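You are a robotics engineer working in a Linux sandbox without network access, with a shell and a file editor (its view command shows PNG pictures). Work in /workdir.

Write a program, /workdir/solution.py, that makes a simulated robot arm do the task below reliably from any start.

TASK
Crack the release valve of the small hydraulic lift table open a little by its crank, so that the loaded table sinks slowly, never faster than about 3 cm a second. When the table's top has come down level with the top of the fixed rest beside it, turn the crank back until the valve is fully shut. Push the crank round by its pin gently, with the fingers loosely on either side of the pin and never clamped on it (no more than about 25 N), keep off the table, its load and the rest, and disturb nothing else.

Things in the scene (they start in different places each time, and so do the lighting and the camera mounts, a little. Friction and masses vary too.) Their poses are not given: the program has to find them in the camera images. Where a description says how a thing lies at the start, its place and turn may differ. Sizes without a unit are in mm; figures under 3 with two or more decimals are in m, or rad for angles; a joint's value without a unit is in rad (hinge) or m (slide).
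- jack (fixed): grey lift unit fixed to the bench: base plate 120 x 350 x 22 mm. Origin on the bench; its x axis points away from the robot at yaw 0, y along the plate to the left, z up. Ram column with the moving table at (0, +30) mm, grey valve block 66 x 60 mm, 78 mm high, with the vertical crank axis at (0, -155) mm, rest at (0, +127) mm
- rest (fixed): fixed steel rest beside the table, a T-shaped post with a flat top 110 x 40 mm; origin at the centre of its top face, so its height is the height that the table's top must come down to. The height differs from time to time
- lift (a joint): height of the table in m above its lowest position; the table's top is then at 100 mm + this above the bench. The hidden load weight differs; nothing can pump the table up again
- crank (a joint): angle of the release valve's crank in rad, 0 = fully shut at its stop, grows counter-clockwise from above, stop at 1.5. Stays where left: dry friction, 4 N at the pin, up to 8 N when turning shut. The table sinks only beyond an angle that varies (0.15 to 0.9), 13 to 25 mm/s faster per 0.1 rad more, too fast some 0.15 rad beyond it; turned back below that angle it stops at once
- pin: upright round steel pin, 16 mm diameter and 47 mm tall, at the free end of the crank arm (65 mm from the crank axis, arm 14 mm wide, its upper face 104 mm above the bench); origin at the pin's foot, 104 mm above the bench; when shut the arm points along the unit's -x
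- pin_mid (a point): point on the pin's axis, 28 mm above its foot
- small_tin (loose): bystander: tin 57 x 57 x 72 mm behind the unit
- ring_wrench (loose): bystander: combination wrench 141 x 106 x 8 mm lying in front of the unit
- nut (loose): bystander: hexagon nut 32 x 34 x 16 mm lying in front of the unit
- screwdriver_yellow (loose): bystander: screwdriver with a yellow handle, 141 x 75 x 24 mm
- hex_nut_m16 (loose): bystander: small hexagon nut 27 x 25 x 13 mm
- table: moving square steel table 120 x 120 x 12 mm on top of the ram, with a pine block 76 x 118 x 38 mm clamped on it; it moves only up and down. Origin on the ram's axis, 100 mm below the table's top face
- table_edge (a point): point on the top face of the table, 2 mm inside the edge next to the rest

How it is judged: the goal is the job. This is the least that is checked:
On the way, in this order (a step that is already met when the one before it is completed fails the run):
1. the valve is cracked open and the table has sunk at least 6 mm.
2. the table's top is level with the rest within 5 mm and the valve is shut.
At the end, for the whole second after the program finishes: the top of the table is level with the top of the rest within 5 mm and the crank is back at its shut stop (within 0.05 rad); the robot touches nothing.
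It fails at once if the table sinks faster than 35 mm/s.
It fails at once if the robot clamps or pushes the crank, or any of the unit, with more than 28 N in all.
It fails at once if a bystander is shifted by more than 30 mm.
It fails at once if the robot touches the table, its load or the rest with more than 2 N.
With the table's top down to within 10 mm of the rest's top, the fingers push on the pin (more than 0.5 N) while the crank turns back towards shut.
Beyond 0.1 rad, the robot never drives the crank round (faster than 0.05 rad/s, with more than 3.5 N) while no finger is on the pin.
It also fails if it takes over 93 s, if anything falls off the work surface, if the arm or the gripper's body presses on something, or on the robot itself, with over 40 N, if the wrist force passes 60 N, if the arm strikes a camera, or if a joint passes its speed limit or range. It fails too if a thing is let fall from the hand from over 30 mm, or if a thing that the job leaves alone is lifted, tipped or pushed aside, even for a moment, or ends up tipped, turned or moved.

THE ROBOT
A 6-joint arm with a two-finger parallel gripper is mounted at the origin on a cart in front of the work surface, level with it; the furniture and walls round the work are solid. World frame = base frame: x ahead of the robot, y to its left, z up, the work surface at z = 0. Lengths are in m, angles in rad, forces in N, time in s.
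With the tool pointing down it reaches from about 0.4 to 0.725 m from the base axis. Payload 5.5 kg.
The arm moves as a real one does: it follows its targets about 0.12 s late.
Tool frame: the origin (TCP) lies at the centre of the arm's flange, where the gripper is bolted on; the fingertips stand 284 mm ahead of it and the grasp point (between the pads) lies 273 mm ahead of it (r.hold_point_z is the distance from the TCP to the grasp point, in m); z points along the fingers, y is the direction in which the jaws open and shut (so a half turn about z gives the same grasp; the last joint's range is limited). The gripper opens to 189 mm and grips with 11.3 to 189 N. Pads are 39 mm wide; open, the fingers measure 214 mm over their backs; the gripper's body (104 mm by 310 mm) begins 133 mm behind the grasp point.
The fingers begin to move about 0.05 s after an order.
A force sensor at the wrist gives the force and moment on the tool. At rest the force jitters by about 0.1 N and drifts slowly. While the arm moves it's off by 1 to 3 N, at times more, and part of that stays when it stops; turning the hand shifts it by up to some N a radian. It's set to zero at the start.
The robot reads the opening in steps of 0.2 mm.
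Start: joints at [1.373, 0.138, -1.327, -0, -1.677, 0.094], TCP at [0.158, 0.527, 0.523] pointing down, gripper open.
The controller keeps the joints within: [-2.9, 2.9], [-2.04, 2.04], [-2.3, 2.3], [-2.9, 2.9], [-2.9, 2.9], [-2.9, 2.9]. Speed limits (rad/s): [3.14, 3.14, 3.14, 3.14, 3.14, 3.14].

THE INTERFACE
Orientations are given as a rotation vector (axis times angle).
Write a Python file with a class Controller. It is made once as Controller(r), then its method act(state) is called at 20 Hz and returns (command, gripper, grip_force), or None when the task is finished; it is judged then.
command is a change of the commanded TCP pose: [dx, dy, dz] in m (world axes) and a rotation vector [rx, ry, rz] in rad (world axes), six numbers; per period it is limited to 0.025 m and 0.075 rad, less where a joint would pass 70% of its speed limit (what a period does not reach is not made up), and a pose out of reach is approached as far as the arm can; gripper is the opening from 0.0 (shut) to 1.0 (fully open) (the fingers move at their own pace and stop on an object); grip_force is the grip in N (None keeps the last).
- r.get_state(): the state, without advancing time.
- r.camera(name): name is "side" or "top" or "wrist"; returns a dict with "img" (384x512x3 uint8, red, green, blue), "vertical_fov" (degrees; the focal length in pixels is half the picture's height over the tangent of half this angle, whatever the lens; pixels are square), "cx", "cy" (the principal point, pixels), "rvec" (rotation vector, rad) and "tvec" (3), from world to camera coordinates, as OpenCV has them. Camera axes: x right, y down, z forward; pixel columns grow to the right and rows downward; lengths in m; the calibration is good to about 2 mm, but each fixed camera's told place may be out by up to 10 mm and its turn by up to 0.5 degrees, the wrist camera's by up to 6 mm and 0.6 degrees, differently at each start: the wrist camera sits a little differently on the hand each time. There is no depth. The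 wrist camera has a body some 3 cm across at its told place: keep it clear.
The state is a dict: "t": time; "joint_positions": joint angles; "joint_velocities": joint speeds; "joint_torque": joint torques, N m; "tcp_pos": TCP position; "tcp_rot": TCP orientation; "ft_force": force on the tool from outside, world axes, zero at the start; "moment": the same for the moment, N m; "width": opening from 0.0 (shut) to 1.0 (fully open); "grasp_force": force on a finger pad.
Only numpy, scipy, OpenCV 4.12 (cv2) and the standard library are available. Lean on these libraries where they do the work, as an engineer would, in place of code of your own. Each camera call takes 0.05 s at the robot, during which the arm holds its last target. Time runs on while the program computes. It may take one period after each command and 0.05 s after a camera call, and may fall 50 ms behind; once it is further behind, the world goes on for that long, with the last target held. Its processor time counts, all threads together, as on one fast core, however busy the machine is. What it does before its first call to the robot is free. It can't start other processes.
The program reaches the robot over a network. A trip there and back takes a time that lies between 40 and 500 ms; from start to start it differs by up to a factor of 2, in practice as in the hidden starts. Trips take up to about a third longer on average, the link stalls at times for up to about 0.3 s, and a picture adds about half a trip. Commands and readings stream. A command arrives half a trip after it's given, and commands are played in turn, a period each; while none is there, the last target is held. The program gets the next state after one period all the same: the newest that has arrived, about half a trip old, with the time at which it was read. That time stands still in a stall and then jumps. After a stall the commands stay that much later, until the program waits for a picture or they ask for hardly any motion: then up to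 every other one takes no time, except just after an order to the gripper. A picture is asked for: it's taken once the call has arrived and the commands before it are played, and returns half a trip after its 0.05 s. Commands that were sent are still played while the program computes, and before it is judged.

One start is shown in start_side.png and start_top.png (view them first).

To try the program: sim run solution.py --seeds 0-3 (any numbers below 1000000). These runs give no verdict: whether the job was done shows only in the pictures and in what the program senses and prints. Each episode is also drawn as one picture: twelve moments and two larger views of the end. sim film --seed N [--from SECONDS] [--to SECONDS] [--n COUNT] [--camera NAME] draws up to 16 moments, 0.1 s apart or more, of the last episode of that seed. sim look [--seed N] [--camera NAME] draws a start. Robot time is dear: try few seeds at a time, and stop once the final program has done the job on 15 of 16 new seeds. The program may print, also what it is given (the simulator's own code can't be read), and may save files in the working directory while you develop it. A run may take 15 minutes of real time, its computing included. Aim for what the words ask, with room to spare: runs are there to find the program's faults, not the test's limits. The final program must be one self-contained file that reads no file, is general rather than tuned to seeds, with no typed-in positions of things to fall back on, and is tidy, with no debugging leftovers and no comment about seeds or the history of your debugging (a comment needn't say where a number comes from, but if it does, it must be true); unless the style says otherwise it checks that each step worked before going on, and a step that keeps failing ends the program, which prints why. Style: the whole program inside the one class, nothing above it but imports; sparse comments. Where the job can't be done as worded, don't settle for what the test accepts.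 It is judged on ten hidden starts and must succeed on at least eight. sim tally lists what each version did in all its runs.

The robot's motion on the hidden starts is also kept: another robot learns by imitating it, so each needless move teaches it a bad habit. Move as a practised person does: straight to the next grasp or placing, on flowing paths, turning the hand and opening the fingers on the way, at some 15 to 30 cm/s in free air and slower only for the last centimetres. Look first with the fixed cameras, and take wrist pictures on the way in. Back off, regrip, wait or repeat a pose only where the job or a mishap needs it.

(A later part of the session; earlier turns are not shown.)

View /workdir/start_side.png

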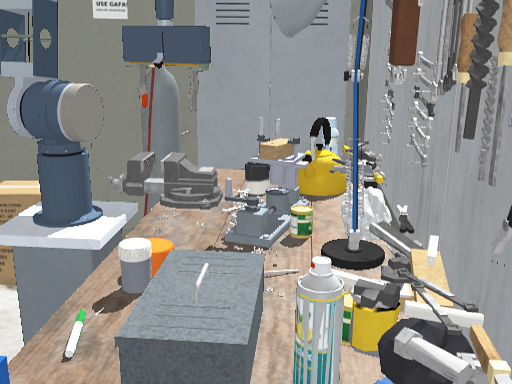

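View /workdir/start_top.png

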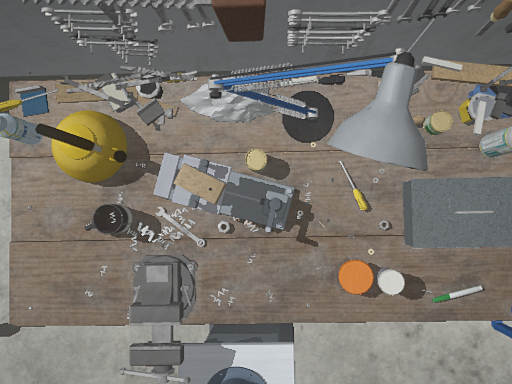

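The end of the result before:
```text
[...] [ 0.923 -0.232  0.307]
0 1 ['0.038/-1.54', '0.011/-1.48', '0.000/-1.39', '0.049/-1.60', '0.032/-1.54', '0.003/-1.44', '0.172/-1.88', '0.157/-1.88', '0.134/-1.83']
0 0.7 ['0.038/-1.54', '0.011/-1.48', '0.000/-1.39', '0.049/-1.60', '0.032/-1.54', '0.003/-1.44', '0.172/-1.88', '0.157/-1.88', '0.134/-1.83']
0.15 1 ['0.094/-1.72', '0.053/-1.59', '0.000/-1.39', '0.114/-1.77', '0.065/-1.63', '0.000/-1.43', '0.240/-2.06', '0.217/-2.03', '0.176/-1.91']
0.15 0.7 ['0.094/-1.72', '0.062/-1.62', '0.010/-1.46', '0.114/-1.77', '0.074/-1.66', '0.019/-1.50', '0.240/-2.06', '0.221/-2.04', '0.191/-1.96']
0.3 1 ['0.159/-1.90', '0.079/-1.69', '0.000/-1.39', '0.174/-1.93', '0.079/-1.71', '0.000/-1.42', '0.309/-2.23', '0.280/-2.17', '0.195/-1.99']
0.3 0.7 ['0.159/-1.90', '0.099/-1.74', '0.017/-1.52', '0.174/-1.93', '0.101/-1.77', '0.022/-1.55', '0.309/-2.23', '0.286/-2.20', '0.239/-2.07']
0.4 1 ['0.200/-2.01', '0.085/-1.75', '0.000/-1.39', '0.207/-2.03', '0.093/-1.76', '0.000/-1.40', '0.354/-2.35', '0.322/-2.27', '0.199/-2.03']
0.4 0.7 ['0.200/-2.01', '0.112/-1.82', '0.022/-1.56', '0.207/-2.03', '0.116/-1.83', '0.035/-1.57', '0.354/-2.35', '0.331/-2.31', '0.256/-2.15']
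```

```bash
cd /workdir; cat > solution.py <<'E'
import cv2
import numpy as np
from scipy.interpolate import CubicSpline
from scipy.optimize import least_squares
from scipy.spatial.transform import Rotation, Slerp


class Controller:
    """Lowers the lift table to its rest, watching it with the wrist camera while turning the crank."""

    class Failure(Exception):
        pass

    DT = 0.05
    FULL_OPENING, WIDE, LOOSE, GRIP = 0.189, 0.040, 0.022, 12.0
    CRANK_AXIS, CRANK_ARM, PIN_DIAMETER, HOLD_HEIGHT = np.array([0.0, -0.155]), 0.065, 0.016, 0.135
    # Leaning back and turning less than the crank keeps the table in view and the wrist off the lamp.
    LEAN, FOLLOW = 0.3, 0.75
    PAD_TIP = np.array([0.0185, 0.0, 0.283])

    # The estimate: the unit's x, y and yaw, the two heights, then each camera's error in turn and place.
    X, Y, YAW, TABLE, REST = range(5)
    CAMERA = {"top": slice(5, 11), "wrist": slice(11, 17)}
    SPREAD = np.r_[1, 1, 1, 1, 1, [0.005] * 3, [0.006] * 3, [0.006] * 3, [0.0035] * 3]

    # Parts in the unit's frame: carrier, centre x and y, top z, size, turn, outline (None only hides others).
    FIXED, CRANK = -1, -2
    PARTS = {
        "plate": (FIXED, 0, -0.020, 0.0215, (0.119, 0.349, 0.0215), 0, "box"),
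        "valve": (FIXED, 0, -0.155, 0.077, (0.065, 0.059, 0.055), 0, "box"),
        "column": (FIXED, 0, 0.030, 0.080, (0.066, 0.066, 0.058), 0, None),
        "arm": (CRANK, -0.037, -0.155, 0.104, (0.074, 0.014, 0.008), 0, None),
        "hub": (CRANK, 0, -0.155, 0.106, (0.034, 0.034, 0.028), 0, None),
        "pin": (CRANK, -0.065, -0.155, 0.150, (0.016, 0.016, 0.046), 0, "round"),
        "post": (REST, 0, 0.127, -0.012, (0.040, 0.036, 0.090), 0, None),
        "rest": (REST, 0, 0.127, 0, (0.110, 0.040, 0.012), 0, "box"),
        "table": (TABLE, 0, 0.030, 0, (0.120, 0.120, 0.012), 0, "box"),
        "block": (TABLE, 0, 0.030, 0.038, (0.0535, 0.109, 0.038), -0.22, "box"),
        "near clamp": (TABLE, -0.046, 0.030, 0.053, (0.036, 0.025, 0.053), 0, None),
        "far clamp": (TABLE, 0.046, 0.030, 0.053, (0.036, 0.025, 0.053), 0, None),
    }

    def __init__(self, r):
        self.r = r
        self.est = np.zeros(17)
        self.est[[self.TABLE, self.REST]] = 0.18, 0.14
        self.views = []
        self.edges = self.model_edges()
        self.opening = self.FULL_OPENING
        self.job = self.run()

    def act(self, state):
        self.state = state
        try:
            return next(self.job, None)
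        except self.Failure as why:
            print("Stopped:", why)
            return None

    # ---- Model of the unit ----

    @staticmethod
    def turn(angle):
        c, s = np.cos(angle), np.sin(angle)
        return np.array([[c, -s, 0], [s, c, 0], [0, 0, 1]])

    def model_edges(self):
        """Points on the parts' edges, with the edge's direction and the way across the adjoining side face."""
        rows = []
        for part, (carrier, x, y, top, (sx, sy, sz), angle, outline) in enumerate(self.PARTS.values()):
            found = []
            if outline == "round":
                for a in np.linspace(0, 2 * np.pi, 12, endpoint=False):
                    found.append((self.turn(a) @ [sx / 2, 0, 0], self.turn(a)[:, 1], 0))
            elif outline == "box":
                corners = np.array([[sx, sy, 0], [-sx, sy, 0], [-sx, -sy, 0], [sx, -sy, 0]]) / 2 @ self.turn(angle).T
                for a, b in zip(corners, np.roll(corners, -1, 0)):
                    length = np.linalg.norm(b - a)
                    for s in np.arange(0.004, length - 0.003, 0.008 if carrier == self.FIXED else 0.003):
                        p, along = a + (b - a) * s / length, (b - a) / length
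                        found += [(p, along, -sz), (p - [0, 0, sz], along, sz)]
            rows += [(p + [x, y, top], along, across, carrier, part) for p, along, across in found]
        return dict(zip(("point", "along", "across", "carrier", "part"), map(np.array, zip(*rows))))

    def lifted(self, points, carrier, est):
        points = np.array(points, float)
        points[:, 2] += (carrier == self.TABLE) * est[self.TABLE] + (carrier == self.REST) * est[self.REST]
        return points

    def to_world(self, points, est):
        return points @ self.turn(est[self.YAW]).T + [est[self.X], est[self.Y], 0]

    def camera_pose(self, view, est):
        error = est[self.CAMERA[view["name"]]]
        twist = cv2.Rodrigues(error[:3])[0]
        return twist @ view["R"], twist @ view["t"] + error[3:]

    def project(self, view, world, est):
        R, t = self.camera_pose(view, est)
        p = world @ R.T + t
        return view["f"] * p[:, :2] / p[:, 2:] + view["centre"]

    def pixels(self, view, points, carrier, est):
        return self.project(view, self.to_world(self.lifted(points, carrier, est), est), est)

    def visible_edges(self, view, est, carriers=None):
        """Indices, pixels and picture normals of the edge points that this view shows distinctly."""
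        e = self.edges
        ids = np.arange(len(e["part"])) if carriers is None else np.flatnonzero(np.isin(e["carrier"], carriers))
        point, carrier, across = e["point"][ids], e["carrier"][ids], e["across"][ids]
        uv = self.pixels(view, point, carrier, est)
        along = self.pixels(view, point + 1e-3 * e["along"][ids], carrier, est) - uv
        normal = along[:, ::-1] * [1, -1] / np.linalg.norm(along, axis=1, keepdims=True)

        R, t = self.camera_pose(view, est)
        eye = (-R.T @ t - [est[self.X], est[self.Y], 0]) @ self.turn(est[self.YAW])
        start = self.lifted(point, carrier, est)
        ray = eye - start
        facing = np.sum(np.cross(e["along"][ids], [0, 0, 1]) * ray, 1) > 0
        other = self.pixels(view, point + np.outer(across, [0, 0, 1]), carrier, est)
        face = np.abs(np.sum((other - uv) * normal, 1))
        keep = np.where(facing, (face > 3) | ((face < 1) & (across <= 0)), across <= 0)

        for part, (mount, x, y, top, size, angle, _) in enumerate(self.PARTS.values()):
            centre = self.lifted([[x, y, top - size[2] / 2]], mount, est)
            half = np.array(size) / 2 + [0.0015, 0.0015, -0.0005]
            origin, direction = (start - centre) @ self.turn(angle), ray @ self.turn(angle) + 1e-12
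            a, b = (-half - origin) / direction, (half - origin) / direction
            hidden = np.maximum(np.minimum(a, b).max(1), 0) < np.maximum(a, b).min(1)
            keep &= ~hidden | (e["part"][ids] == part)

        keep &= np.all((uv > 4) & (uv < np.array(view["img"].shape[1::-1]) - 5), 1)
        if view["name"] == "wrist":
            below = uv[:, 1] - view["centre"][1]
            keep &= (below < 0) | ((below < 90) & (np.abs(uv[:, 0] - view["centre"][0]) > 60 + 0.8 * below))
        return ids[keep], uv[keep], normal[keep]

    # ---- Vision ----

    def picture(self, name):
        c = self.r.camera(name)
        self.state = self.r.get_state()
        return {"name": name, "img": c["img"].astype(np.float32), "time": self.state["t"],
                "f": c["img"].shape[0] / 2 / np.tan(np.radians(c["vertical_fov"]) / 2),
                "centre": np.array([c["cx"], c["cy"]]),
                "R": Rotation.from_rotvec(c["rvec"]).as_matrix(), "t": np.array(c["tvec"])}

    def find_unit(self, view):
        """Rough pose from the top view: a yellowish block on a grey unit on a brown bench."""
        img = cv2.pyrDown(view["img"])
        yellow = np.clip((img[..., 1] - img[..., 2]) / (img[..., 1] + img[..., 2] + 10), -0.03, 0.25)
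        est, eye = self.est.copy(), -view["R"].T @ view["t"]
        block = np.array([[0, 0.030, est[self.TABLE] + 0.038]])
        best = -1
        for est[self.YAW] in np.arange(-np.pi / 2, np.pi / 2, 0.08):
            est[:2] = eye[:2]
            outlines = []
            for name in ("plate", "rest", "table", "block"):
                carrier, x, y, top, (sx, sy, _), angle, _ = self.PARTS[name]
                corners = np.array([[sx, sy, 0], [-sx, sy, 0], [-sx, -sy, 0], [sx, -sy, 0]]) / 2 @ self.turn(angle).T
                outlines.append(self.pixels(view, corners + [x, y, top], carrier, est) / 2)
            low = np.vstack(outlines).min(0) - 4
            template = np.full(np.ceil(np.vstack(outlines).max(0) + 4 - low).astype(int)[::-1], 0.1, np.float32)
            for outline, value in zip(outlines, (0, 0, 0, 0.2)):
                cv2.fillConvexPoly(template, np.round((outline - low) * 16).astype(np.int32), value, shift=4)
            _, score, _, at = cv2.minMaxLoc(cv2.matchTemplate(yellow, template, cv2.TM_CCOEFF_NORMED))
            if score > best:
                best, yaw, spot = score, est[self.YAW], 2 * (outlines[-1].mean(0) - low + at)
        if best < 0.45:
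            raise self.Failure("the lift unit is not to be seen in the top picture")
        ray = view["R"].T @ np.r_[(spot - view["centre"]) / view["f"], 1]
        self.est[:2] = (eye + ray * (block[0, 2] - eye[2]) / ray[2] - self.turn(yaw) @ block[0])[:2]
        self.est[self.YAW] = yaw

    def search_heights(self, view, reach=26):
        """Joint search for a shift of the picture and the two heights; sets the heights, returns the shift."""
        smooth = cv2.GaussianBlur(np.log(view["img"] + 20), (0, 0), 1.0)
        gx, gy = cv2.Sobel(smooth, cv2.CV_32F, 1, 0), cv2.Sobel(smooth, cv2.CV_32F, 0, 1)
        maps = []
        for a in np.arange(8) * np.pi / 8:
            g = cv2.addWeighted(gx, np.cos(a), gy, np.sin(a), 0)
            g = cv2.transform(g * g, np.ones((1, 3)))
            maps.append(np.pad(g / (g + 0.25), reach))
        windows = np.lib.stride_tricks.sliding_window_view(np.array(maps), (2 * reach + 1,) * 2, (1, 2))
        yield

        def scores(carrier, heights):
            ids, _, normal = self.visible_edges(view, self.est, [carrier])
            if len(ids) < 20:
                raise self.Failure("the unit is out of the wrist camera's view")
            some = np.linspace(0, len(ids) - 1, 90).astype(int)
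            bins = np.round(np.arctan2(normal[some, 1], normal[some, 0]) * 8 / np.pi).astype(int) % 8
            est, out = self.est.copy(), []
            for est[[self.TABLE, self.REST]] in heights:
                uv = self.pixels(view, self.edges["point"][ids[some]], carrier, est)
                u, v = np.clip(np.round(uv), 0, np.array(smooth.shape[1::-1]) - 1).astype(int).T
                out.append(windows[bins, v, u].mean(0))
            return np.array(out)

        heights = np.arange(0.095, 0.25, 0.002)
        fixed, table = scores(self.FIXED, [0])[0], scores(self.TABLE, heights)
        yield
        rest = scores(self.REST, heights)
        total = fixed + table + np.maximum.accumulate(rest)
        k, v, u = np.unravel_index(total.argmax(), total.shape)
        self.est[[self.TABLE, self.REST]] = heights[k], heights[rest[:k + 1, v, u].argmax()]
        return np.array([u - reach, v - reach])

    def match_edges(self, view, est, reach, carriers=None, shift=0):
        """Looks along each model edge's normal for the step in the picture."""
        ids, uv, normal = self.visible_edges(view, est, carriers)
        if not len(ids):
            return ids, uv, normal
        uv = uv + shift
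        steps = np.arange(-reach - 1, reach + 1.01, 0.5)
        profile = 0
        for side in (-1, 0, 1):
            at = (uv + side * normal[:, ::-1] * [1, -1])[:, None] + steps[:, None] * normal[:, None]
            profile += cv2.remap(view["img"], at.astype(np.float32), None, cv2.INTER_LINEAR, None, cv2.BORDER_REPLICATE)
        slope = np.linalg.norm(profile[:, 2:] - profile[:, :-2], axis=2) / 3
        inner, steps = slope[:, 1:-1], steps[2:-2]
        peaks = (inner >= slope[:, :-2]) & (inner > slope[:, 2:]) & (inner > 5)
        k = np.argmax(peaks * np.sqrt(inner) * np.exp(-(steps / reach) ** 2), 1)
        rows = np.arange(len(ids))
        a, b, c = (slope[rows, k + i] for i in range(3))
        offset = steps[k] + 0.25 * (a - c) / np.minimum(a - 2 * b + c, -1e-6)
        found = peaks[rows, k]
        return ids[found], (uv + offset[:, None] * normal)[found], normal[found]

    def misfit(self, view, match, est):
        ids, uv, normal = match
        return np.sum((self.pixels(view, self.edges["point"][ids], self.edges["carrier"][ids], est) - uv) * normal, 1)

    def find_pads(self, view):
        """Where the point midway between the red pads' tips shows; it ties the wrist camera to the fingers."""
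        u0, v0 = (view["centre"] + [-70, -10]).astype(int)
        img = view["img"][v0:v0 + 110, u0:u0 + 140]
        red = (img[..., 0] > 2.2 * img[..., 1] + 8).astype(np.uint8)
        stats = cv2.connectedComponentsWithStats(red)[2][1:]
        pads = stats[(stats[:, 3] > 55) & (stats[:, 3] < 80) & (stats[:, 2] < 20)]
        if len(pads) != 2:
            return None
        return np.array([u0 + np.mean(pads[:, 0] + (pads[:, 2] - 1) / 2), v0 + pads[:, 1].mean() - 0.5])

    def fit(self, reaches, shift=0):
        """Fits the estimate to all the views kept so far, a round at a time."""
        for reach in reaches:
            newest = self.views[-1]
            newest["match"] = self.match_edges(newest, self.est, reach, shift=shift)
            for view in self.views[:-1]:
                if view["name"] == "wrist":
                    view["match"] = self.match_edges(view, self.est, min(reach, 3))
            shift = 0
            before = np.r_[self.est[:5], np.zeros(12)]
            yield

            def residuals(est):
                out = [(est - before) / self.SPREAD]
                for view in self.views:
                    miss = self.misfit(view, view["match"], est)
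                    out.append(0.7 * miss / (1 + (3 * miss / reach) ** 2) ** 0.25)
                    if view.get("pads") is not None:
                        out.append(2 * (self.project(view, view["tip"], est)[0] - view["pads"]))
                return np.concatenate(out)

            self.est = least_squares(residuals, self.est, x_scale=0.01, max_nfev=4).x
            yield

    def study(self, view):
        first = not any(v["name"] == "wrist" for v in self.views)
        shift = (yield from self.search_heights(view)) if first else 0
        self.views.append(view)
        yield from self.fit((4, 3, 2) if first else (5, 3, 2), shift)
E
cat > /tmp/off.py <<'E'
import sys,pickle,glob,cv2,numpy as np,time
sys.path.insert(0,'/workdir');cv2.setNumThreads(1)
from solution import Controller as C
from scipy.spatial.transform import Rotation as R
np.set_printoptions(precision=1,suppress=True,linewidth=170)
class F:
    def camera(s,n):return s.c
    def get_state(s):return {'t':0}
def mk(c,cam,n):
    c.r.c=cam;return c.picture(n)
def drain(g):
    ts=[];t=time.process_time()
    for _ in g: ts.append(time.process_time()-t);t=time.process_time()
    return np.array(ts)*1000
def draw(c,v,est=None,z=2,car=None):
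    est=c.est if est is None else est
    im=cv2.resize(v['img'][...,::-1].astype(np.uint8),None,fx=z,fy=z,interpolation=cv2.INTER_CUBIC)
    ids,uv,n=c.visible_edges(v,est,car)
    for p in uv:cv2.circle(im,tuple(np.round(((p+.5)*z-.5)*16).astype(int)),14,(0,0,255),-1,cv2.LINE_AA,4)
    return im
def stats(c,v):
    m=c.match_edges(v,c.est,2);r=c.misfit(v,m,c.est);ids=c.visible_edges(v,c.est)[0];o=''
    for i,nm in enumerate(c.PARTS):
        k=c.edges['part'][m[0]]==i
        if k.any():o+='%s %d/%d %.2f±%.2f | '%(nm,(np.abs(r[k])<1).sum(),(c.edges['part'][ids]==i).sum(),np.median(r[k]),np.median(np.abs(r[k]-np.median(r[k]))))
    return o
E
cat > /tmp/t.py <<'E'
from off import *
ims=[]
for f in sorted(glob.glob('data/p_*')):
    d=pickle.load(open(f,'rb'));c=C(F());v=mk(c,d['top'],'top');t=time.process_time();c.find_unit(v);print(time.process_time()-t,c.est[:5]*1000)
    c.views=[v];print(drain(c.fit((5,3,2))),c.est[:5]*1000);ims.append(draw(c,v,z=3)[300:850,400:1000])
cv2.imwrite('/tmp/a.png',cv2.vconcat([cv2.hconcat(ims[:3]),cv2.hconcat(ims[3:])]))
log,pics=pickle.load(open(sorted(glob.glob('data/e_*'))[0],'rb'))
c=C(F());v=mk(c,pics[0]['top'],'top');c.find_unit(v);c.views=[v];drain(c.fit((5,3,2)))
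for i in (2,3,4,5):
    print(drain(c.study(mk(c,pics[i]['wrist'],'wrist'))),c.est*1000)
for v in c.views:print(stats(c,v),c.find_pads(v))
ims=[draw(c,v,z=3)[0:750,550:1536] for v in c.views[1:]]
cv2.imwrite('/tmp/b.png',cv2.vconcat([cv2.hconcat(ims[:2]),cv2.hconcat(ims[2:])]))
E
OMP_NUM_THREADS=1 PYTHONPATH=/tmp python3 /tmp/t.py
```

View /tmp/a.png

View /tmp/b.png

```text
Traceback (most recent call last):
  File "/tmp/t.py", line 1, in <module>
    from off import *
  File "/tmp/off.py", line 1, in <module>
    import sys,pickle,glob,cv2,numpy as np,time
ModuleNotFoundError: No module named 'cv2'
```

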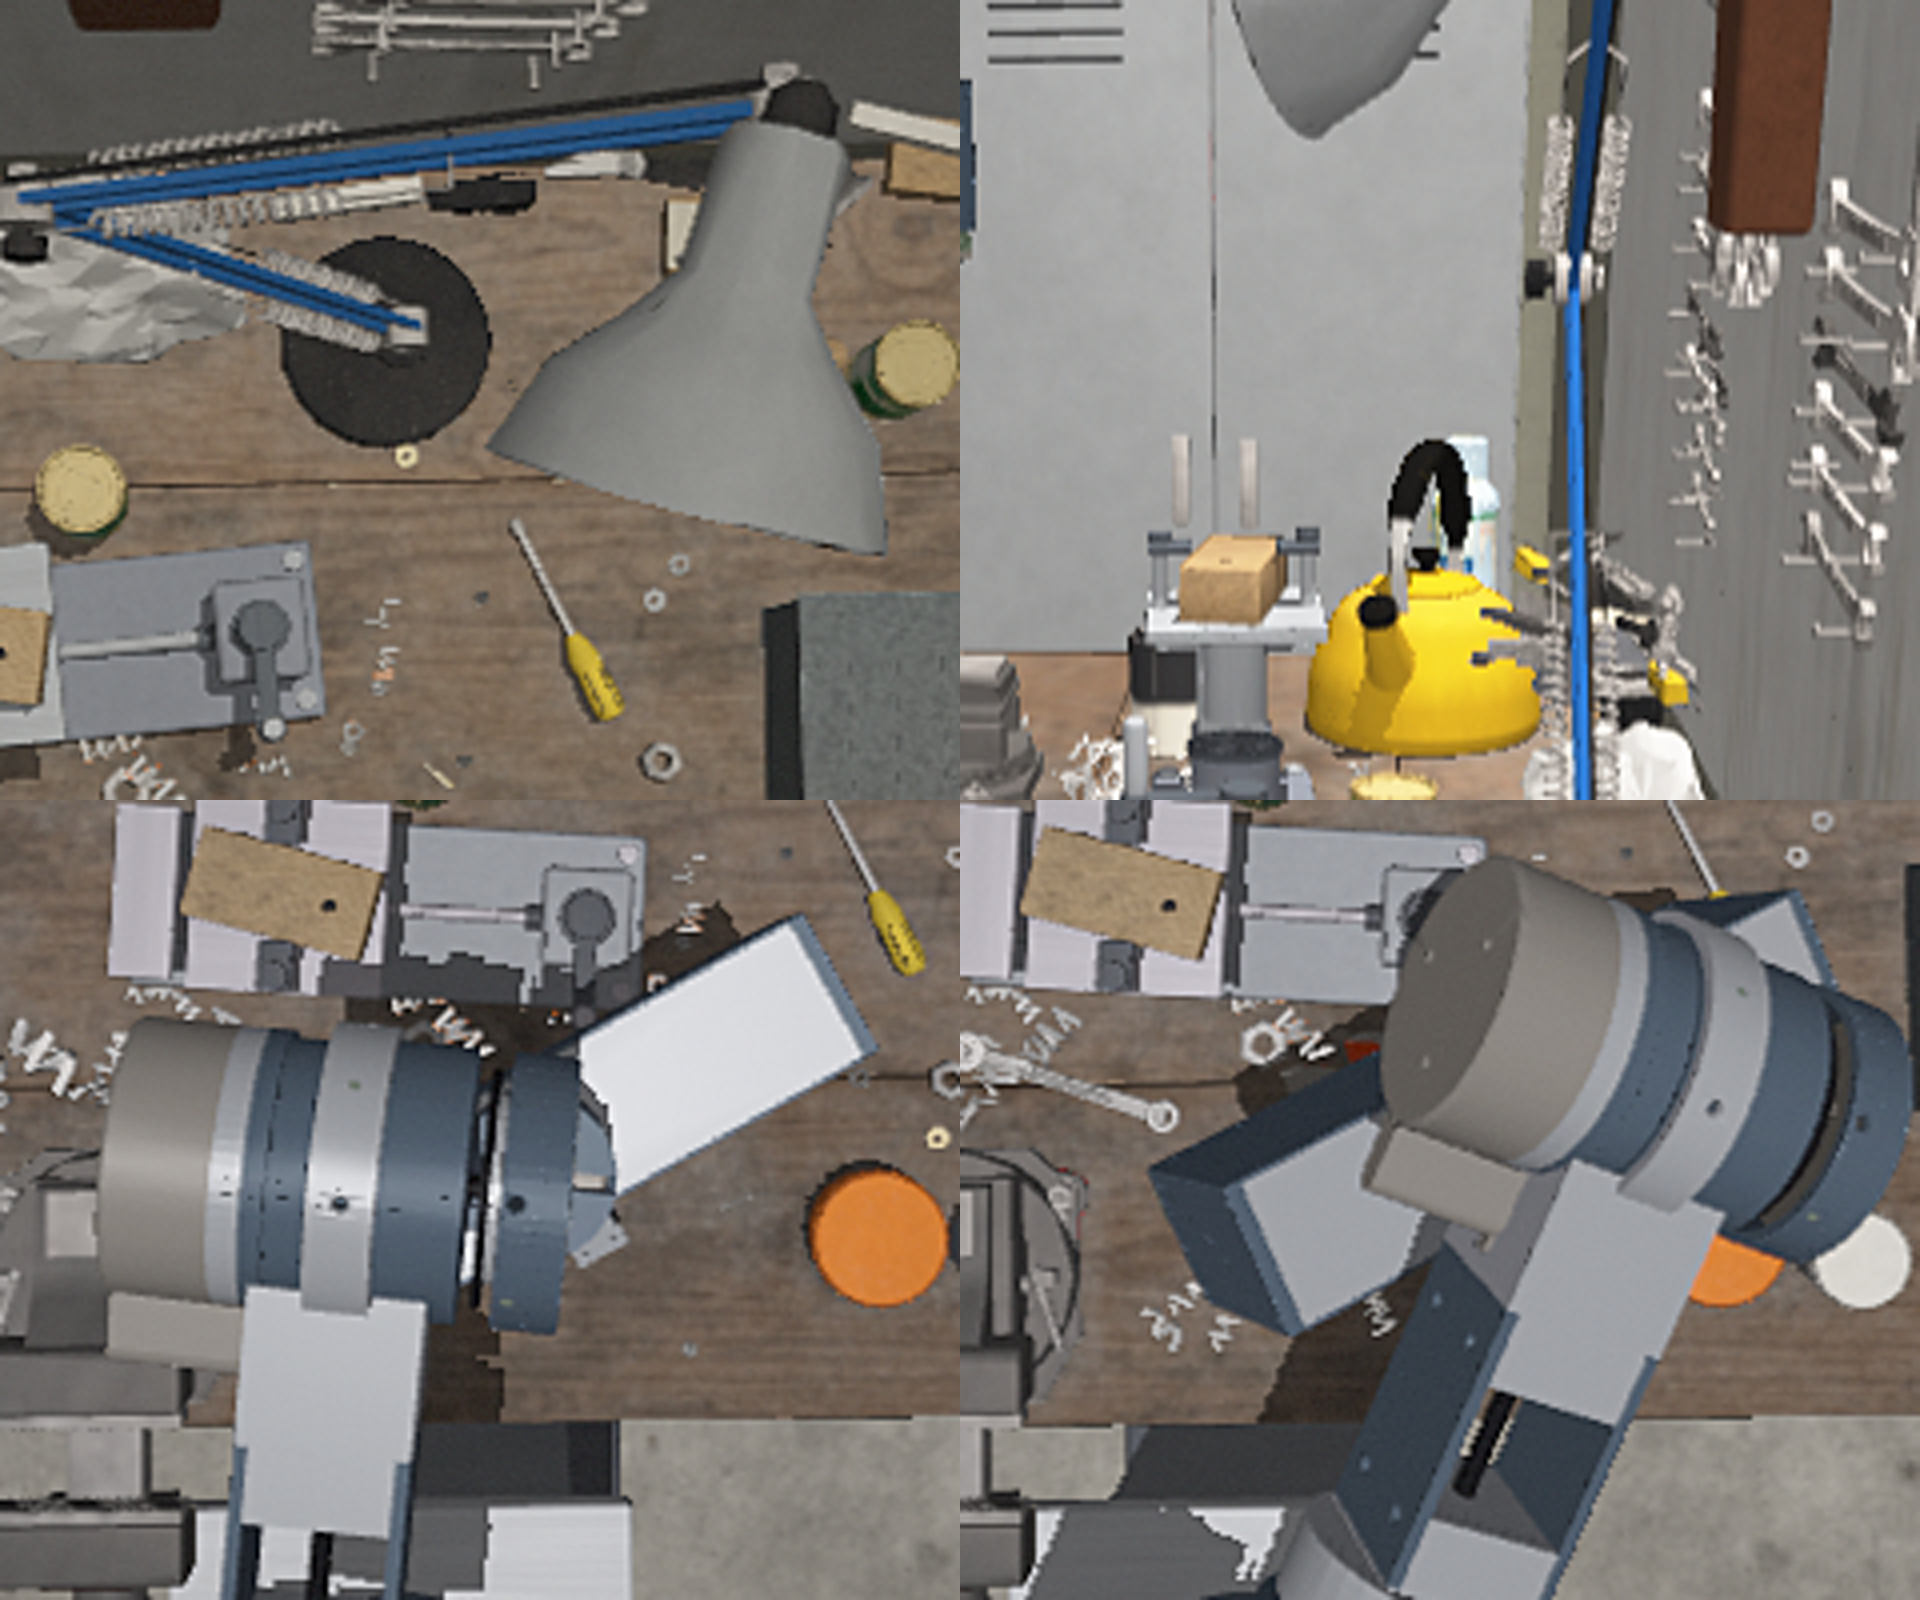

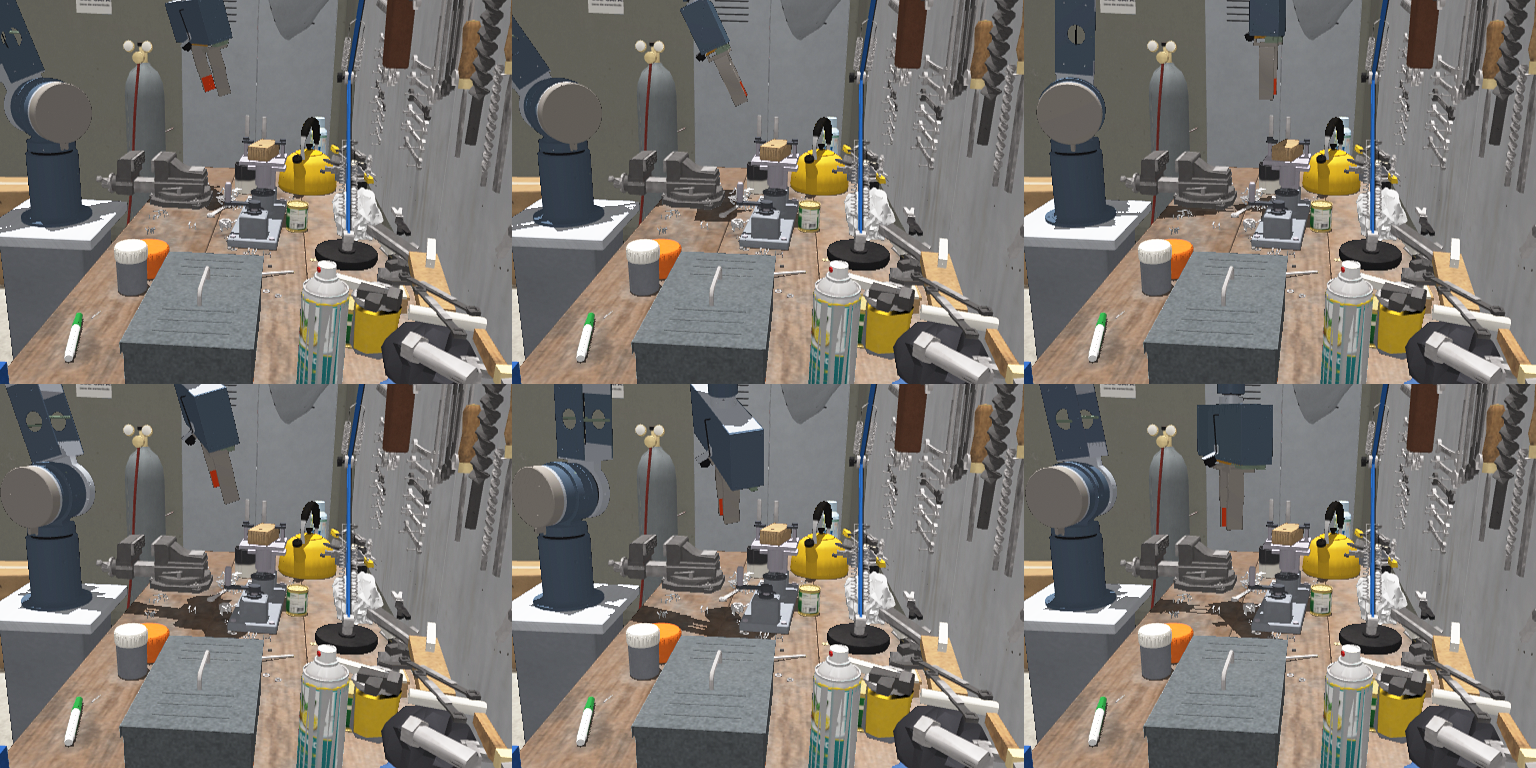

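```bash
cd /workdir; OMP_NUM_THREADS=1 python3 /tmp/t.py
```

```text
Traceback (most recent call last):
  File "/tmp/t.py", line 4, in <module>
    d=pickle.load(open(f,'rb'));c=C(F());v=mk(c,d['top'],'top');t=time.process_time();c.find_unit(v);print(time.process_time()-t,c.est[:5]*1000)
                                  ~^^^^^
  File "/workdir/solution.py", line 50, in __init__
    self.job = self.run()
               ^^^^^^^^
AttributeError: 'Controller' object has no attribute 'run'
```

```bash
cd /workdir; cat >> solution.py <<'E'

    def table_height(self, view, guess):
        """The table's height in one wrist picture, or None if its edges are not found."""
        est = self.est.copy()
        est[self.TABLE] = guess
        for reach in (6, 2.5):
            match = self.match_edges(view, est, reach, [self.TABLE])
            if len(match[0]) < 10:
                return None
            miss = self.misfit(view, match, est)
            gain = (self.misfit(view, match, est + 1e-3 * np.eye(17)[self.TABLE]) - miss) / 1e-3
            trials = np.linspace(-0.001, 0.001, 81) * reach
            start = trials[np.exp(-(miss + trials[:, None] * gain) ** 2).sum(1).argmax()]
            fit = least_squares(lambda d: miss + d * gain, [start], loss="cauchy", f_scale=0.4, x_scale=1e-3)
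            est[self.TABLE] += fit.x[0]
        return est[self.TABLE] if np.sum((np.abs(fit.fun) < 0.8) & (np.abs(gain) > 250)) >= 10 else None

    # ---- Motion ----

    def hand_at(self, angle, est):
        """Grasp point and hand orientation that put the fingers' middle at this crank angle."""
        pin = np.r_[self.CRANK_AXIS, self.HOLD_HEIGHT] - self.CRANK_ARM * self.turn(angle)[:, 0]
        return self.to_world(pin, est), Rotation.from_euler("ZYX", [est[self.YAW] + self.FOLLOW * angle, -self.LEAN, np.pi])

    def command(self, grasp, rot):
        pos = grasp - rot.apply([0, 0, self.r.hold_point_z])
        delta = np.r_[pos - self.pos, (rot * self.rot.inv()).as_rotvec()]
        self.pos, self.rot = pos, rot
        return delta, self.opening / self.FULL_OPENING, self.GRIP

    def set_crank(self, angle):
        self.angle = angle
        return self.command(*self.hand_at(angle, self.held))

    def push(self):
        """Force from the pin along the crank's circle, positive against shutting."""
        return (self.state["ft_force"] - self.no_load) @ -self.turn(self.held[self.YAW] + self.angle)[:, 1]

    def wrist_view(self):
        view = self.picture("wrist")
        view["pads"] = self.find_pads(view)
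        view["tip"] = (self.TIP_IN_CAMERA[None] - view["t"]) @ view["R"]
        return view

    def approach(self):
        """One sweep past the unit and down round the pin, with two wrist pictures on the way."""
        planned, rot0 = self.est.copy(), self.rot
        pin = self.hand_at(0, planned)[0]
        via = self.to_world(np.array([[-0.150, 0.250, 0.275], [-0.120, 0.020, 0.255], [-0.075, -0.135, 0.205]]), planned)
        points = np.vstack([self.pos + rot0.apply([0, 0, self.r.hold_point_z]), via, pin + [0, 0, 0.032], pin])
        knots = np.r_[0, np.cumsum(np.linalg.norm(np.diff(points, axis=0), axis=1))]
        path = CubicSpline(knots, points, bc_type=("natural", (1, [0, 0, -1])))
        looks, thinking, s, speed = list(knots[1:3]), iter(()), 0, 0
        self.held = planned.copy()
        self.opening = self.WIDE
        while s < knots[-1]:
            left = knots[-1] - s
            speed = min(speed + 0.03, 0.26, 0.025 + 2.2 * left)
            s = min(s + speed * self.DT, knots[-1])
            self.held += np.clip(0.3 * (self.est - self.held), -0.002, 0.002)
            goal, rot = self.hand_at(0, self.held)
            turned = np.sin(np.pi / 2 * min(s / knots[2], 1)) ** 2
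            if left < 0.012:
                self.opening = self.LOOSE
            yield self.command(path(s) + goal - pin, Slerp([0, 1], Rotation.concatenate([rot0, rot]))(turned))
            if np.linalg.norm(self.state["ft_force"]) > 15:
                raise self.Failure("the hand met something on its way to the pin")
            if looks and s >= looks[0]:
                looks.pop(0)
                list(thinking)
                thinking = self.study(self.wrist_view())
            else:
                next(thinking, None)

    def lower(self):
        slack = (self.LOOSE - self.PIN_DIAMETER) / 2 / self.CRANK_ARM
        for _ in range(3):
            yield self.set_crank(0)
        thinking = self.study(self.wrist_view())
        self.no_load = self.state["ft_force"].copy()
        for angle in np.linspace(0, slack + 0.09, 13)[1:]:
            yield self.set_crank(angle)
            next(thinking, None)
        track, speed, waited, missed = [], 0, 0, 0
        while True:
            view = self.picture("wrist")
            guess = track[-1][1] - speed * (view["time"] - track[-1][0]) if track else self.est[self.TABLE]
            height = self.table_height(view, guess)
            if height is None:
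                missed += 1
                if missed > 3:
                    print("lost")
                    return
                continue
            track.append((view["time"], height))
            if len(track) > 2:
                speed = -np.polyfit(*np.transpose(track[-3:]), 1)[0]
            self.note(view, height, speed)
            left = (height - self.est[self.REST]) / max(speed, 1e-4) - 0.5
            if left < 0.25:
                for _ in range(round(max(left, 0) / self.DT)):
                    yield self.set_crank(self.angle)
                return
            step, waited = 0, waited + 1
            if speed < 0.0012:
                step = 0.012
            elif speed < 0.005 and waited > 3:
                step = (0.0065 - speed) / 0.25
            if step:
                waited = 0
            if self.angle > 1.15:
                return
            yield self.set_crank(self.angle + step)

    def shut(self):
        slack = (self.LOOSE - self.PIN_DIAMETER) / 2 / self.CRANK_ARM
        rate = 0
        while self.angle > -slack - 0.035:
            rate = min(rate + 0.25, 0.65, 0.03 + 4 * max(self.angle + slack - 0.025, 0))
            yield self.set_crank(self.angle - rate * self.DT)
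            if self.push() > 11 and self.angle < 0:
                break
        for _ in range(6):
            yield self.set_crank(self.angle)

    def withdraw(self):
        grasp, rot = self.hand_at(self.angle, self.held)
        self.opening = self.WIDE
        for _ in range(3):
            yield self.command(grasp, rot)
        for u in np.linspace(0, 1, 15)[1:]:
            yield self.command(grasp + [0, 0, 0.07 * np.sin(np.pi / 2 * u) ** 2], rot)

    def run(self):
        self.pos, self.rot = self.state["tcp_pos"].copy(), Rotation.from_rotvec(self.state["tcp_rot"])
        mount = self.picture("wrist")
        self.TIP_IN_CAMERA = mount["R"] @ (self.pos + self.rot.apply(self.PAD_TIP)) + mount["t"]
        self.views.append(self.picture("top"))
        self.find_unit(self.views[0])
        list(self.fit((5, 3, 2)))
        yield from self.approach()
        yield from self.lower()
        yield from self.shut()
        yield from self.withdraw()
E
OMP_NUM_THREADS=1 python3 /tmp/t.py
```

```text
0.08762093800000004 [550.5  42.4  29.2 180.  140. ]
[ 5.2 18.1  6.5 18.5  4.1 14.7] [560.   47.6  75.2 170.3 133.9]
0.16454101100000007 [559.3  11.3 -50.8 180.  140. ]
[ 5.  17.9  5.  17.7  4.5 19.6] [563.4  16.5 -67.3 178.2 130.5]
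0.10818505000000034 [ 553.6   39.4 -290.8  180.   140. ]
[ 4.7 21.1  4.3 15.3  4.3 19.7] [ 556.9   47.8 -266.9  173.3  125.7]
0.07933141400000032 [ 577.3   36.3 -290.8  180.   140. ]
[ 6.  20.1  5.3 19.2  5.4 19. ] [ 584.    42.1 -301.7  177.8  133. ]
0.07127563499999967 [ 586.    54.8 -290.8  180.   140. ]
[ 4.6 15.5  4.5 15.2  4.2 14.5] [ 593.4   60.7 -278.   171.7  125. ]
0.10670587999999981 [ 575.5   35.2 -210.8  180.   140. ]
[ 8.2 23.4  6.1 15.9  5.3 18.6] [ 582.2   43.9 -195.9  162.9  118.8]
[987.9  38.2  34.5  27.1   4.3  25.2   3.9  25.5] [561.5  20.8 -65.  178.3 129.   -1.5   2.6   1.5   2.9  -1.1   1.3  -2.7   1.1  -2.5  -1.    0.3   0.2]
[ 9.2 37.1  8.5 38.1  8.2 45.6] [562.8  19.6 -66.5 178.1 129.7  -1.9   2.4   0.6   2.   -0.3   1.6  -5.2  -0.8  -6.6  -1.8   1.   -1.1]
[ 20.5 117.5  14.8  56.3  16.6  52.3] [560.7  20.9 -64.  178.1 130.7  -1.4   3.1   2.1   2.4  -1.7   2.2  -5.7  -2.2  -4.3   0.   -1.5  -1.4]
[19.5 80.4 25.  66.8 17.4 93.5] [560.5  20.7 -63.5 178.5 130.9  -1.4   3.    2.4   2.3  -1.8   2.3  -5.1  -2.1  -3.8  -0.3  -1.5  -1.5]
plate 59/61 -0.33±0.21 | valve 26/28 0.54±0.41 | pin 8/12 -0.79±0.14 | rest 92/92 -0.15±0.14 | table 116/117 -0.10±0.15 | block 66/70 0.43±0.26 |  None
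plate 21/23 -0.60±0.28 | valve 33/36 -0.36±0.28 | pin 7/12 -0.21±0.49 | rest 71/77 -0.51±0.24 | table 36/37 -0.41±0.12 | block 85/85 0.17±0.24 |  None
plate 33/33 -0.31±0.26 | valve 29/30 -0.19±0.18 | pin 4/12 -1.12±0.67 | rest 90/92 -0.23±0.25 | table 100/102 -0.23±0.20 | block 63/71 0.43±0.36 |  None
plate 26/33 -0.38±0.16 | valve 29/31 -0.36±0.35 | pin 3/12 -0.42±0.87 | rest 55/55 -0.05±0.07 | table 94/96 -0.19±0.22 | block 74/74 0.21±0.20 |  None
plate 62/65 -0.24±0.35 | valve 28/28 0.44±0.21 | pin 9/12 -0.48±0.34 | rest 18/20 0.56±0.53 | table 108/119 -0.31±0.36 | block 96/100 0.41±0.19 |  [255.5 206.5]
```

View /tmp/a.png

View /tmp/b.png

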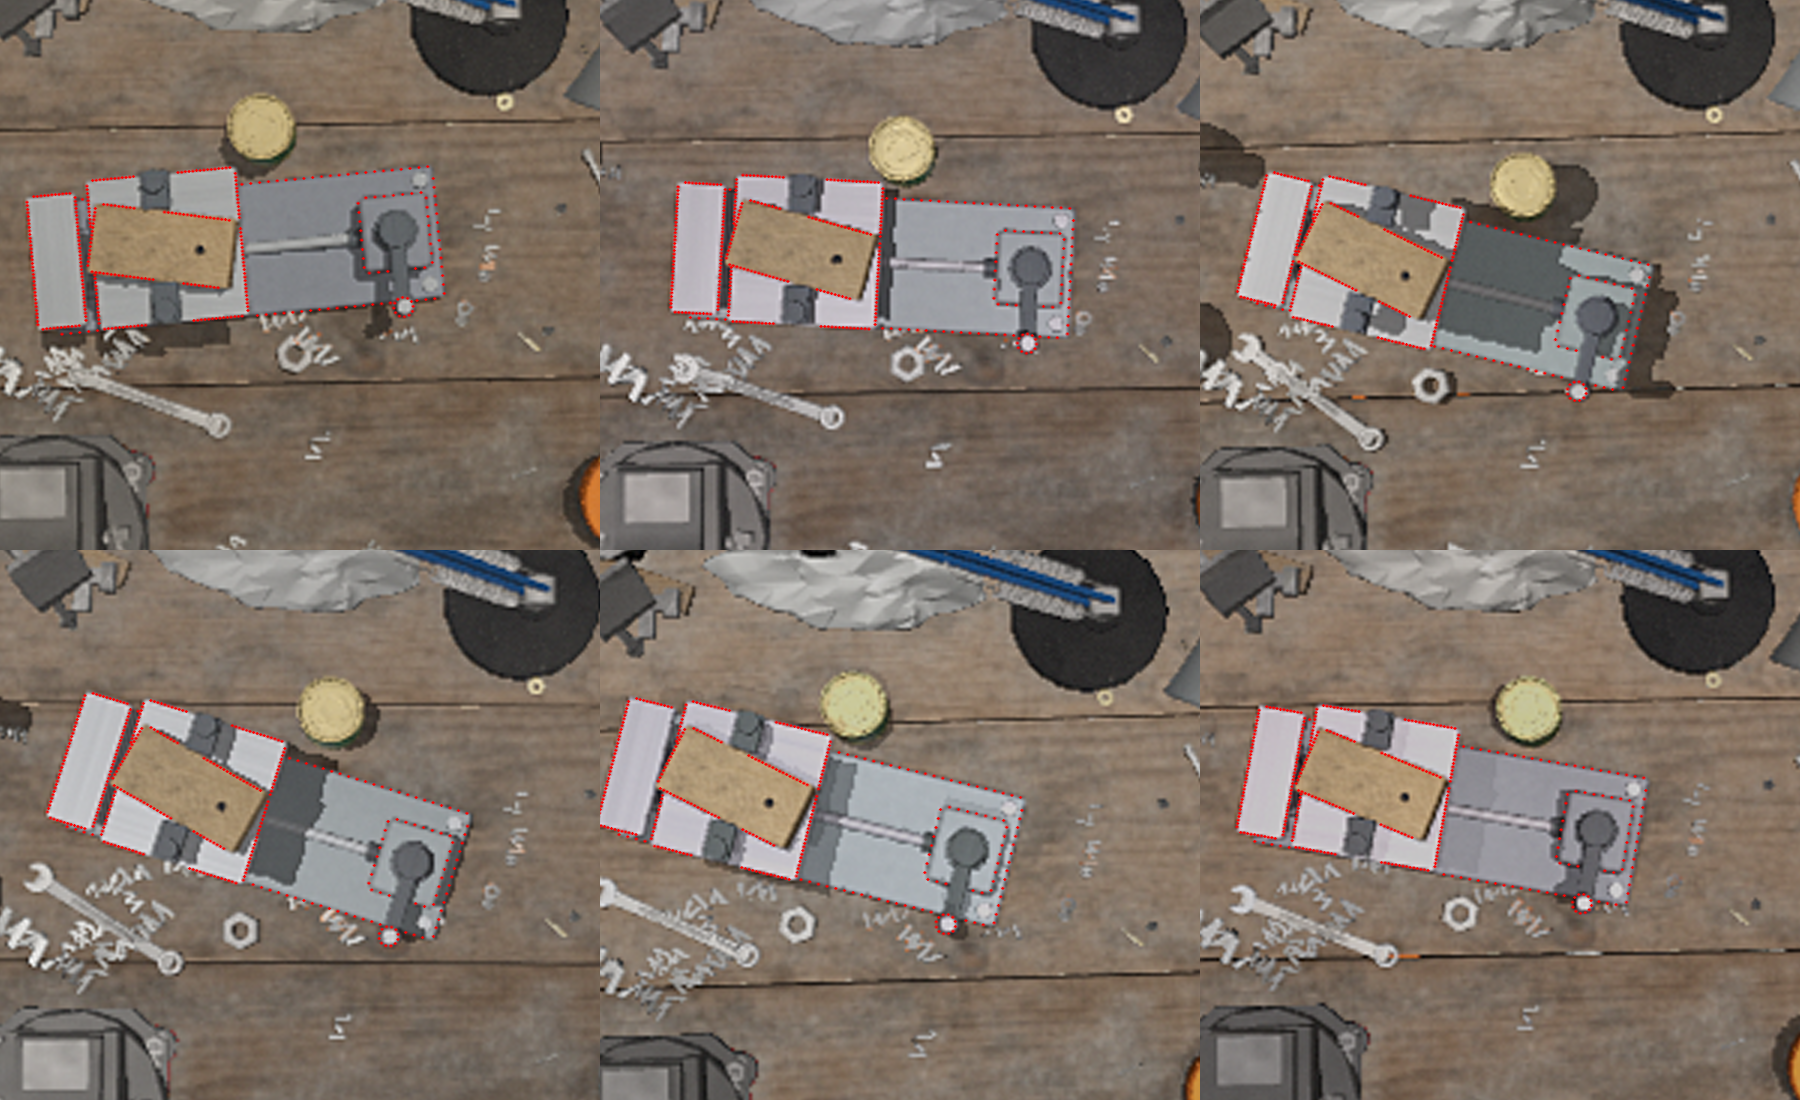

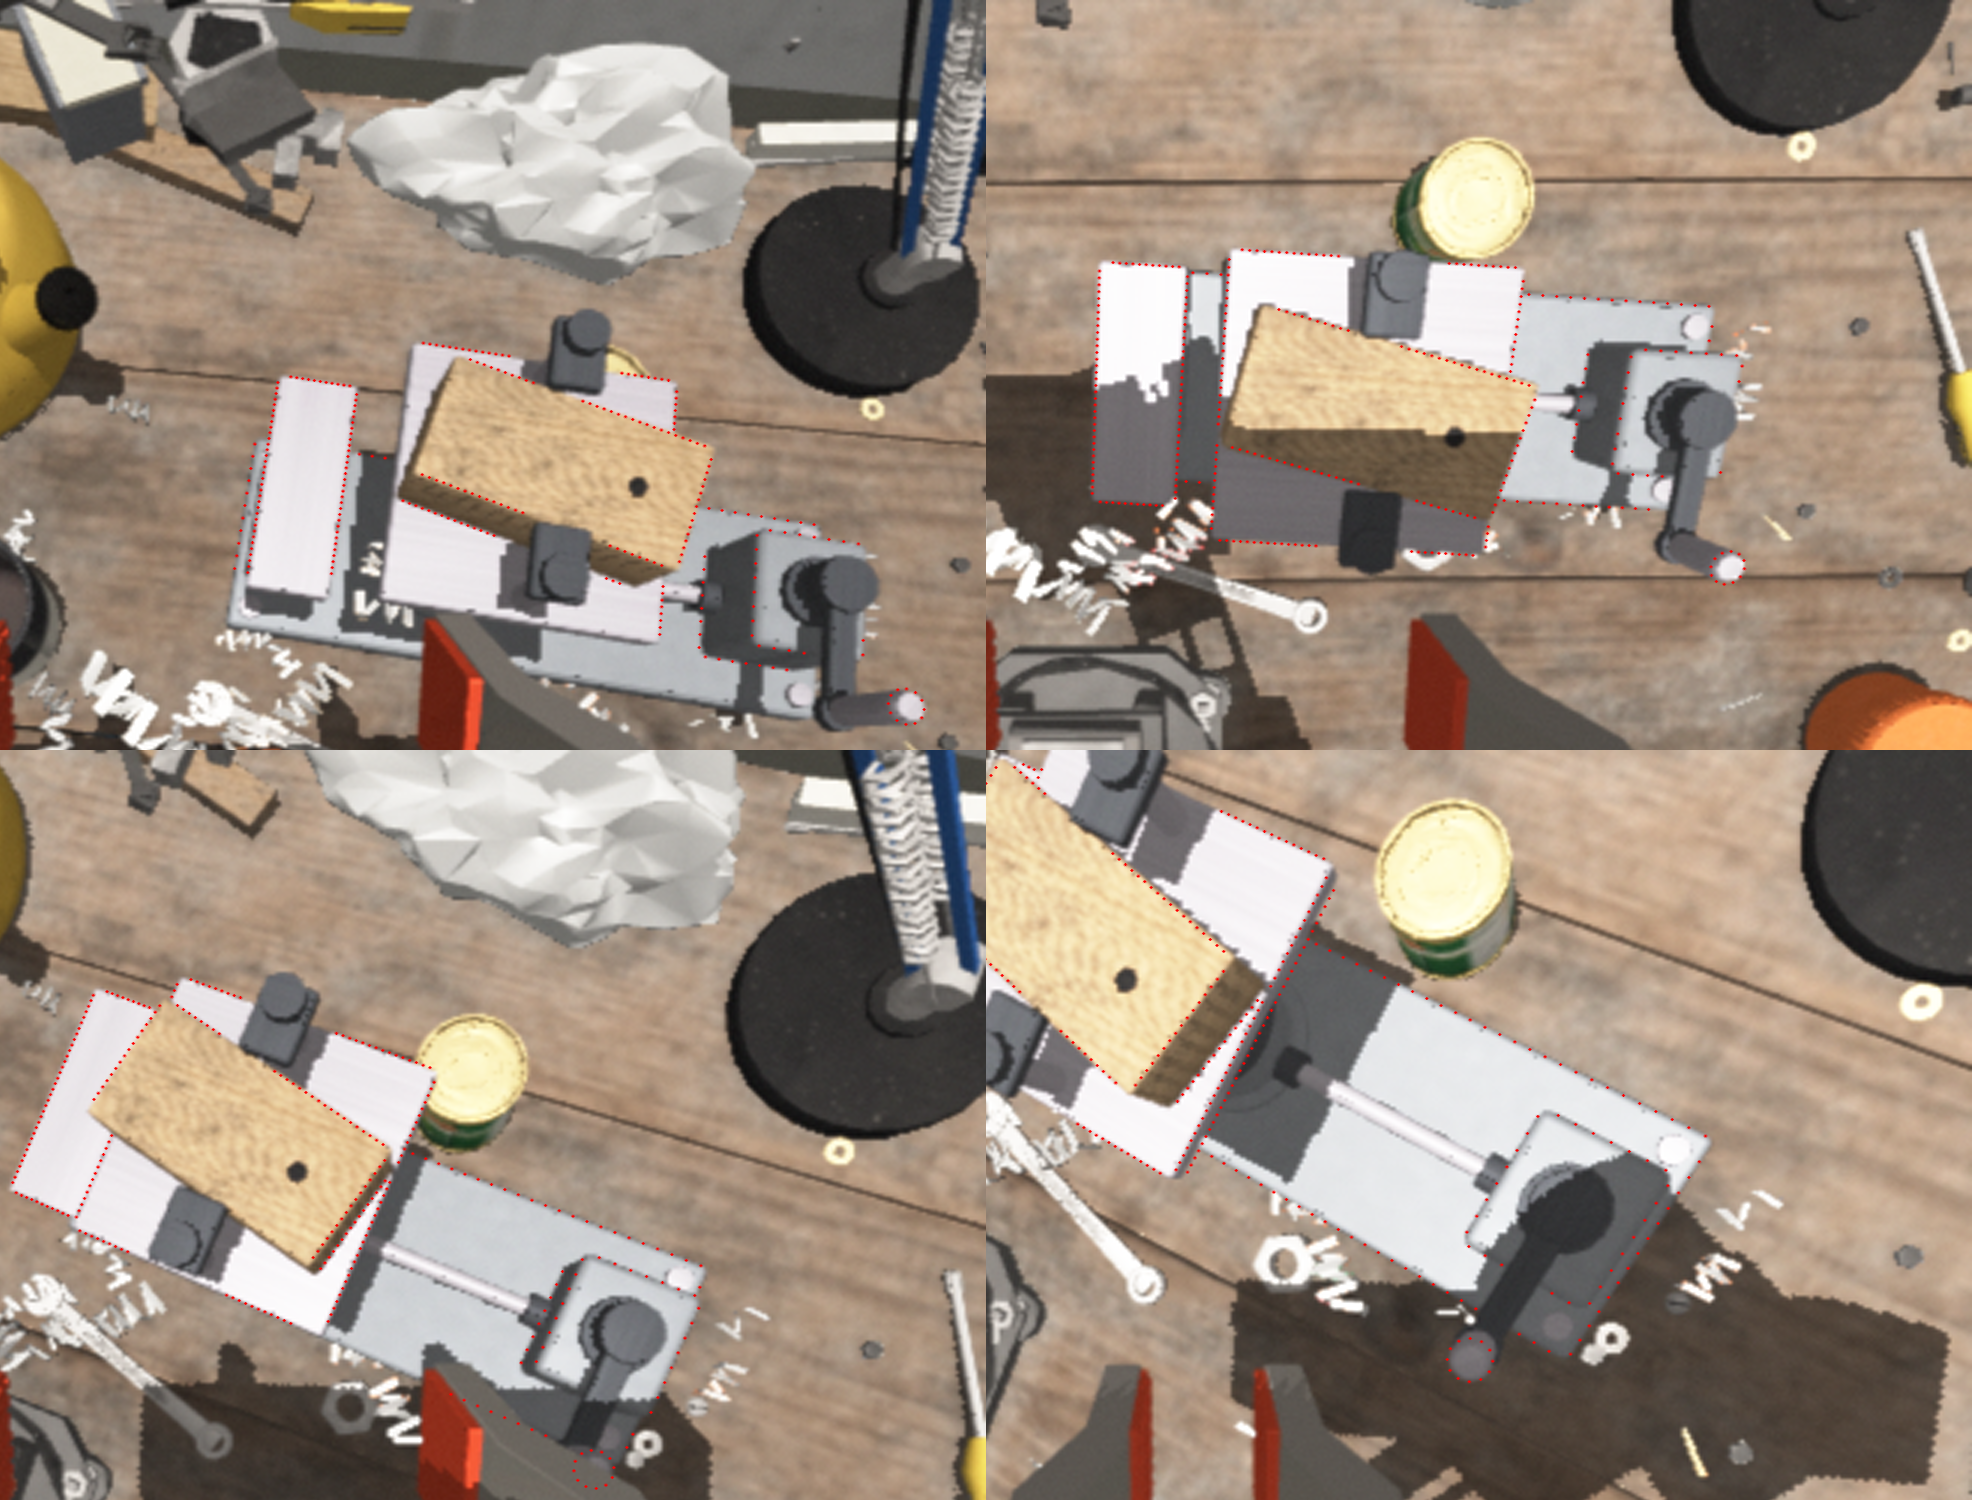

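```bash
cd /workdir; cat > /tmp/t.py <<'E'
from off import *
log,pics=pickle.load(open(sorted(glob.glob('data/e_*'))[0],'rb'))
for k in range(3):
  c=C(F());v=mk(c,pics[0]['top'],'top');c.find_unit(v);c.views=[v];drain(c.fit((5,3,2)))
  for i in (2,4):
    print(drain(c.study(mk(c,pics[i]['wrist'],'wrist'))))
  v=mk(c,pics[6]['wrist'],'wrist');t=time.process_time();print(c.table_height(v,.176),time.process_time()-t)
E
OMP_NUM_THREADS=1 python3 /tmp/t.py
cat > devtail.py <<'E'

import pickle, time
Base = Controller
class Controller(Base):
    def __init__(s, r):
        s.L = []; s.P = []; s.N = []; s.angle = 0
        class Rr:
            hold_point_z = r.hold_point_z
            get_state = staticmethod(r.get_state)
            def camera(_, n):
                c = r.camera(n); s.P.append((n, c, r.get_state(), s.angle)); return c
        s.real = r
        super().__init__(Rr())
    def note(s, view, h, v):
        s.N.append((view["time"], s.angle, h, v))
    def act(s, st):
        o = super().act(st)
        s.L.append((st, s.angle, s.pos.copy(), s.opening))
        if o is None:
            side = s.real.camera("side")
            print("est", (s.est * 1000).round(1).tolist(), "t", st["t"])
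            pickle.dump(dict(L=s.L, P=s.P, N=s.N, est=s.est, held=s.held, side=side, no_load=getattr(s, "no_load", None)), open("data/r_%d.pkl" % (time.time() * 1000), "wb"))
        return o
E
cat solution.py devtail.py > dev.py; sim run dev.py --seeds 3
```

```text
[318.9  51.1  90.4  41.6   5.3  35.1   5.5  51.4]
[19.3 66.4  9.5 40.6  8.3 40.7]
0.1821022622731898 0.012481363000000023
[152.5  37.2  91.   20.8   3.4  28.1   4.5  30.3]
[13.6 56.4  9.6 39.8  9.4 41. ]
0.1821022622731898 0.009586207999999985
[134.5  37.3  92.5  25.5   4.3  26.1   4.1  24.3]
[ 9.6 37.6  8.7 37.5  8.4 37.6]
0.1821022622731898 0.01052470300000019
seed 3: ran (29.58 s, 0.17 s of it while the program computed)
  peaks (forces smoothed over 0.04 s; joint_speed as a share of its limit): {'wrist_N': 16.28, 'joint_speed': 0.26}
  printed:
    est [561.6, 22.3, -64.6, 179.6, 131.4, -1.6, 3.4, 1.6, 3.4, -1.0, 2.7, -2.3, 1.4, -5.0, -0.3, 1.1, 0.1] t 28.0083
seed 3 drawn, picture: /workdir/pics/film_8_3.png
1 run
```

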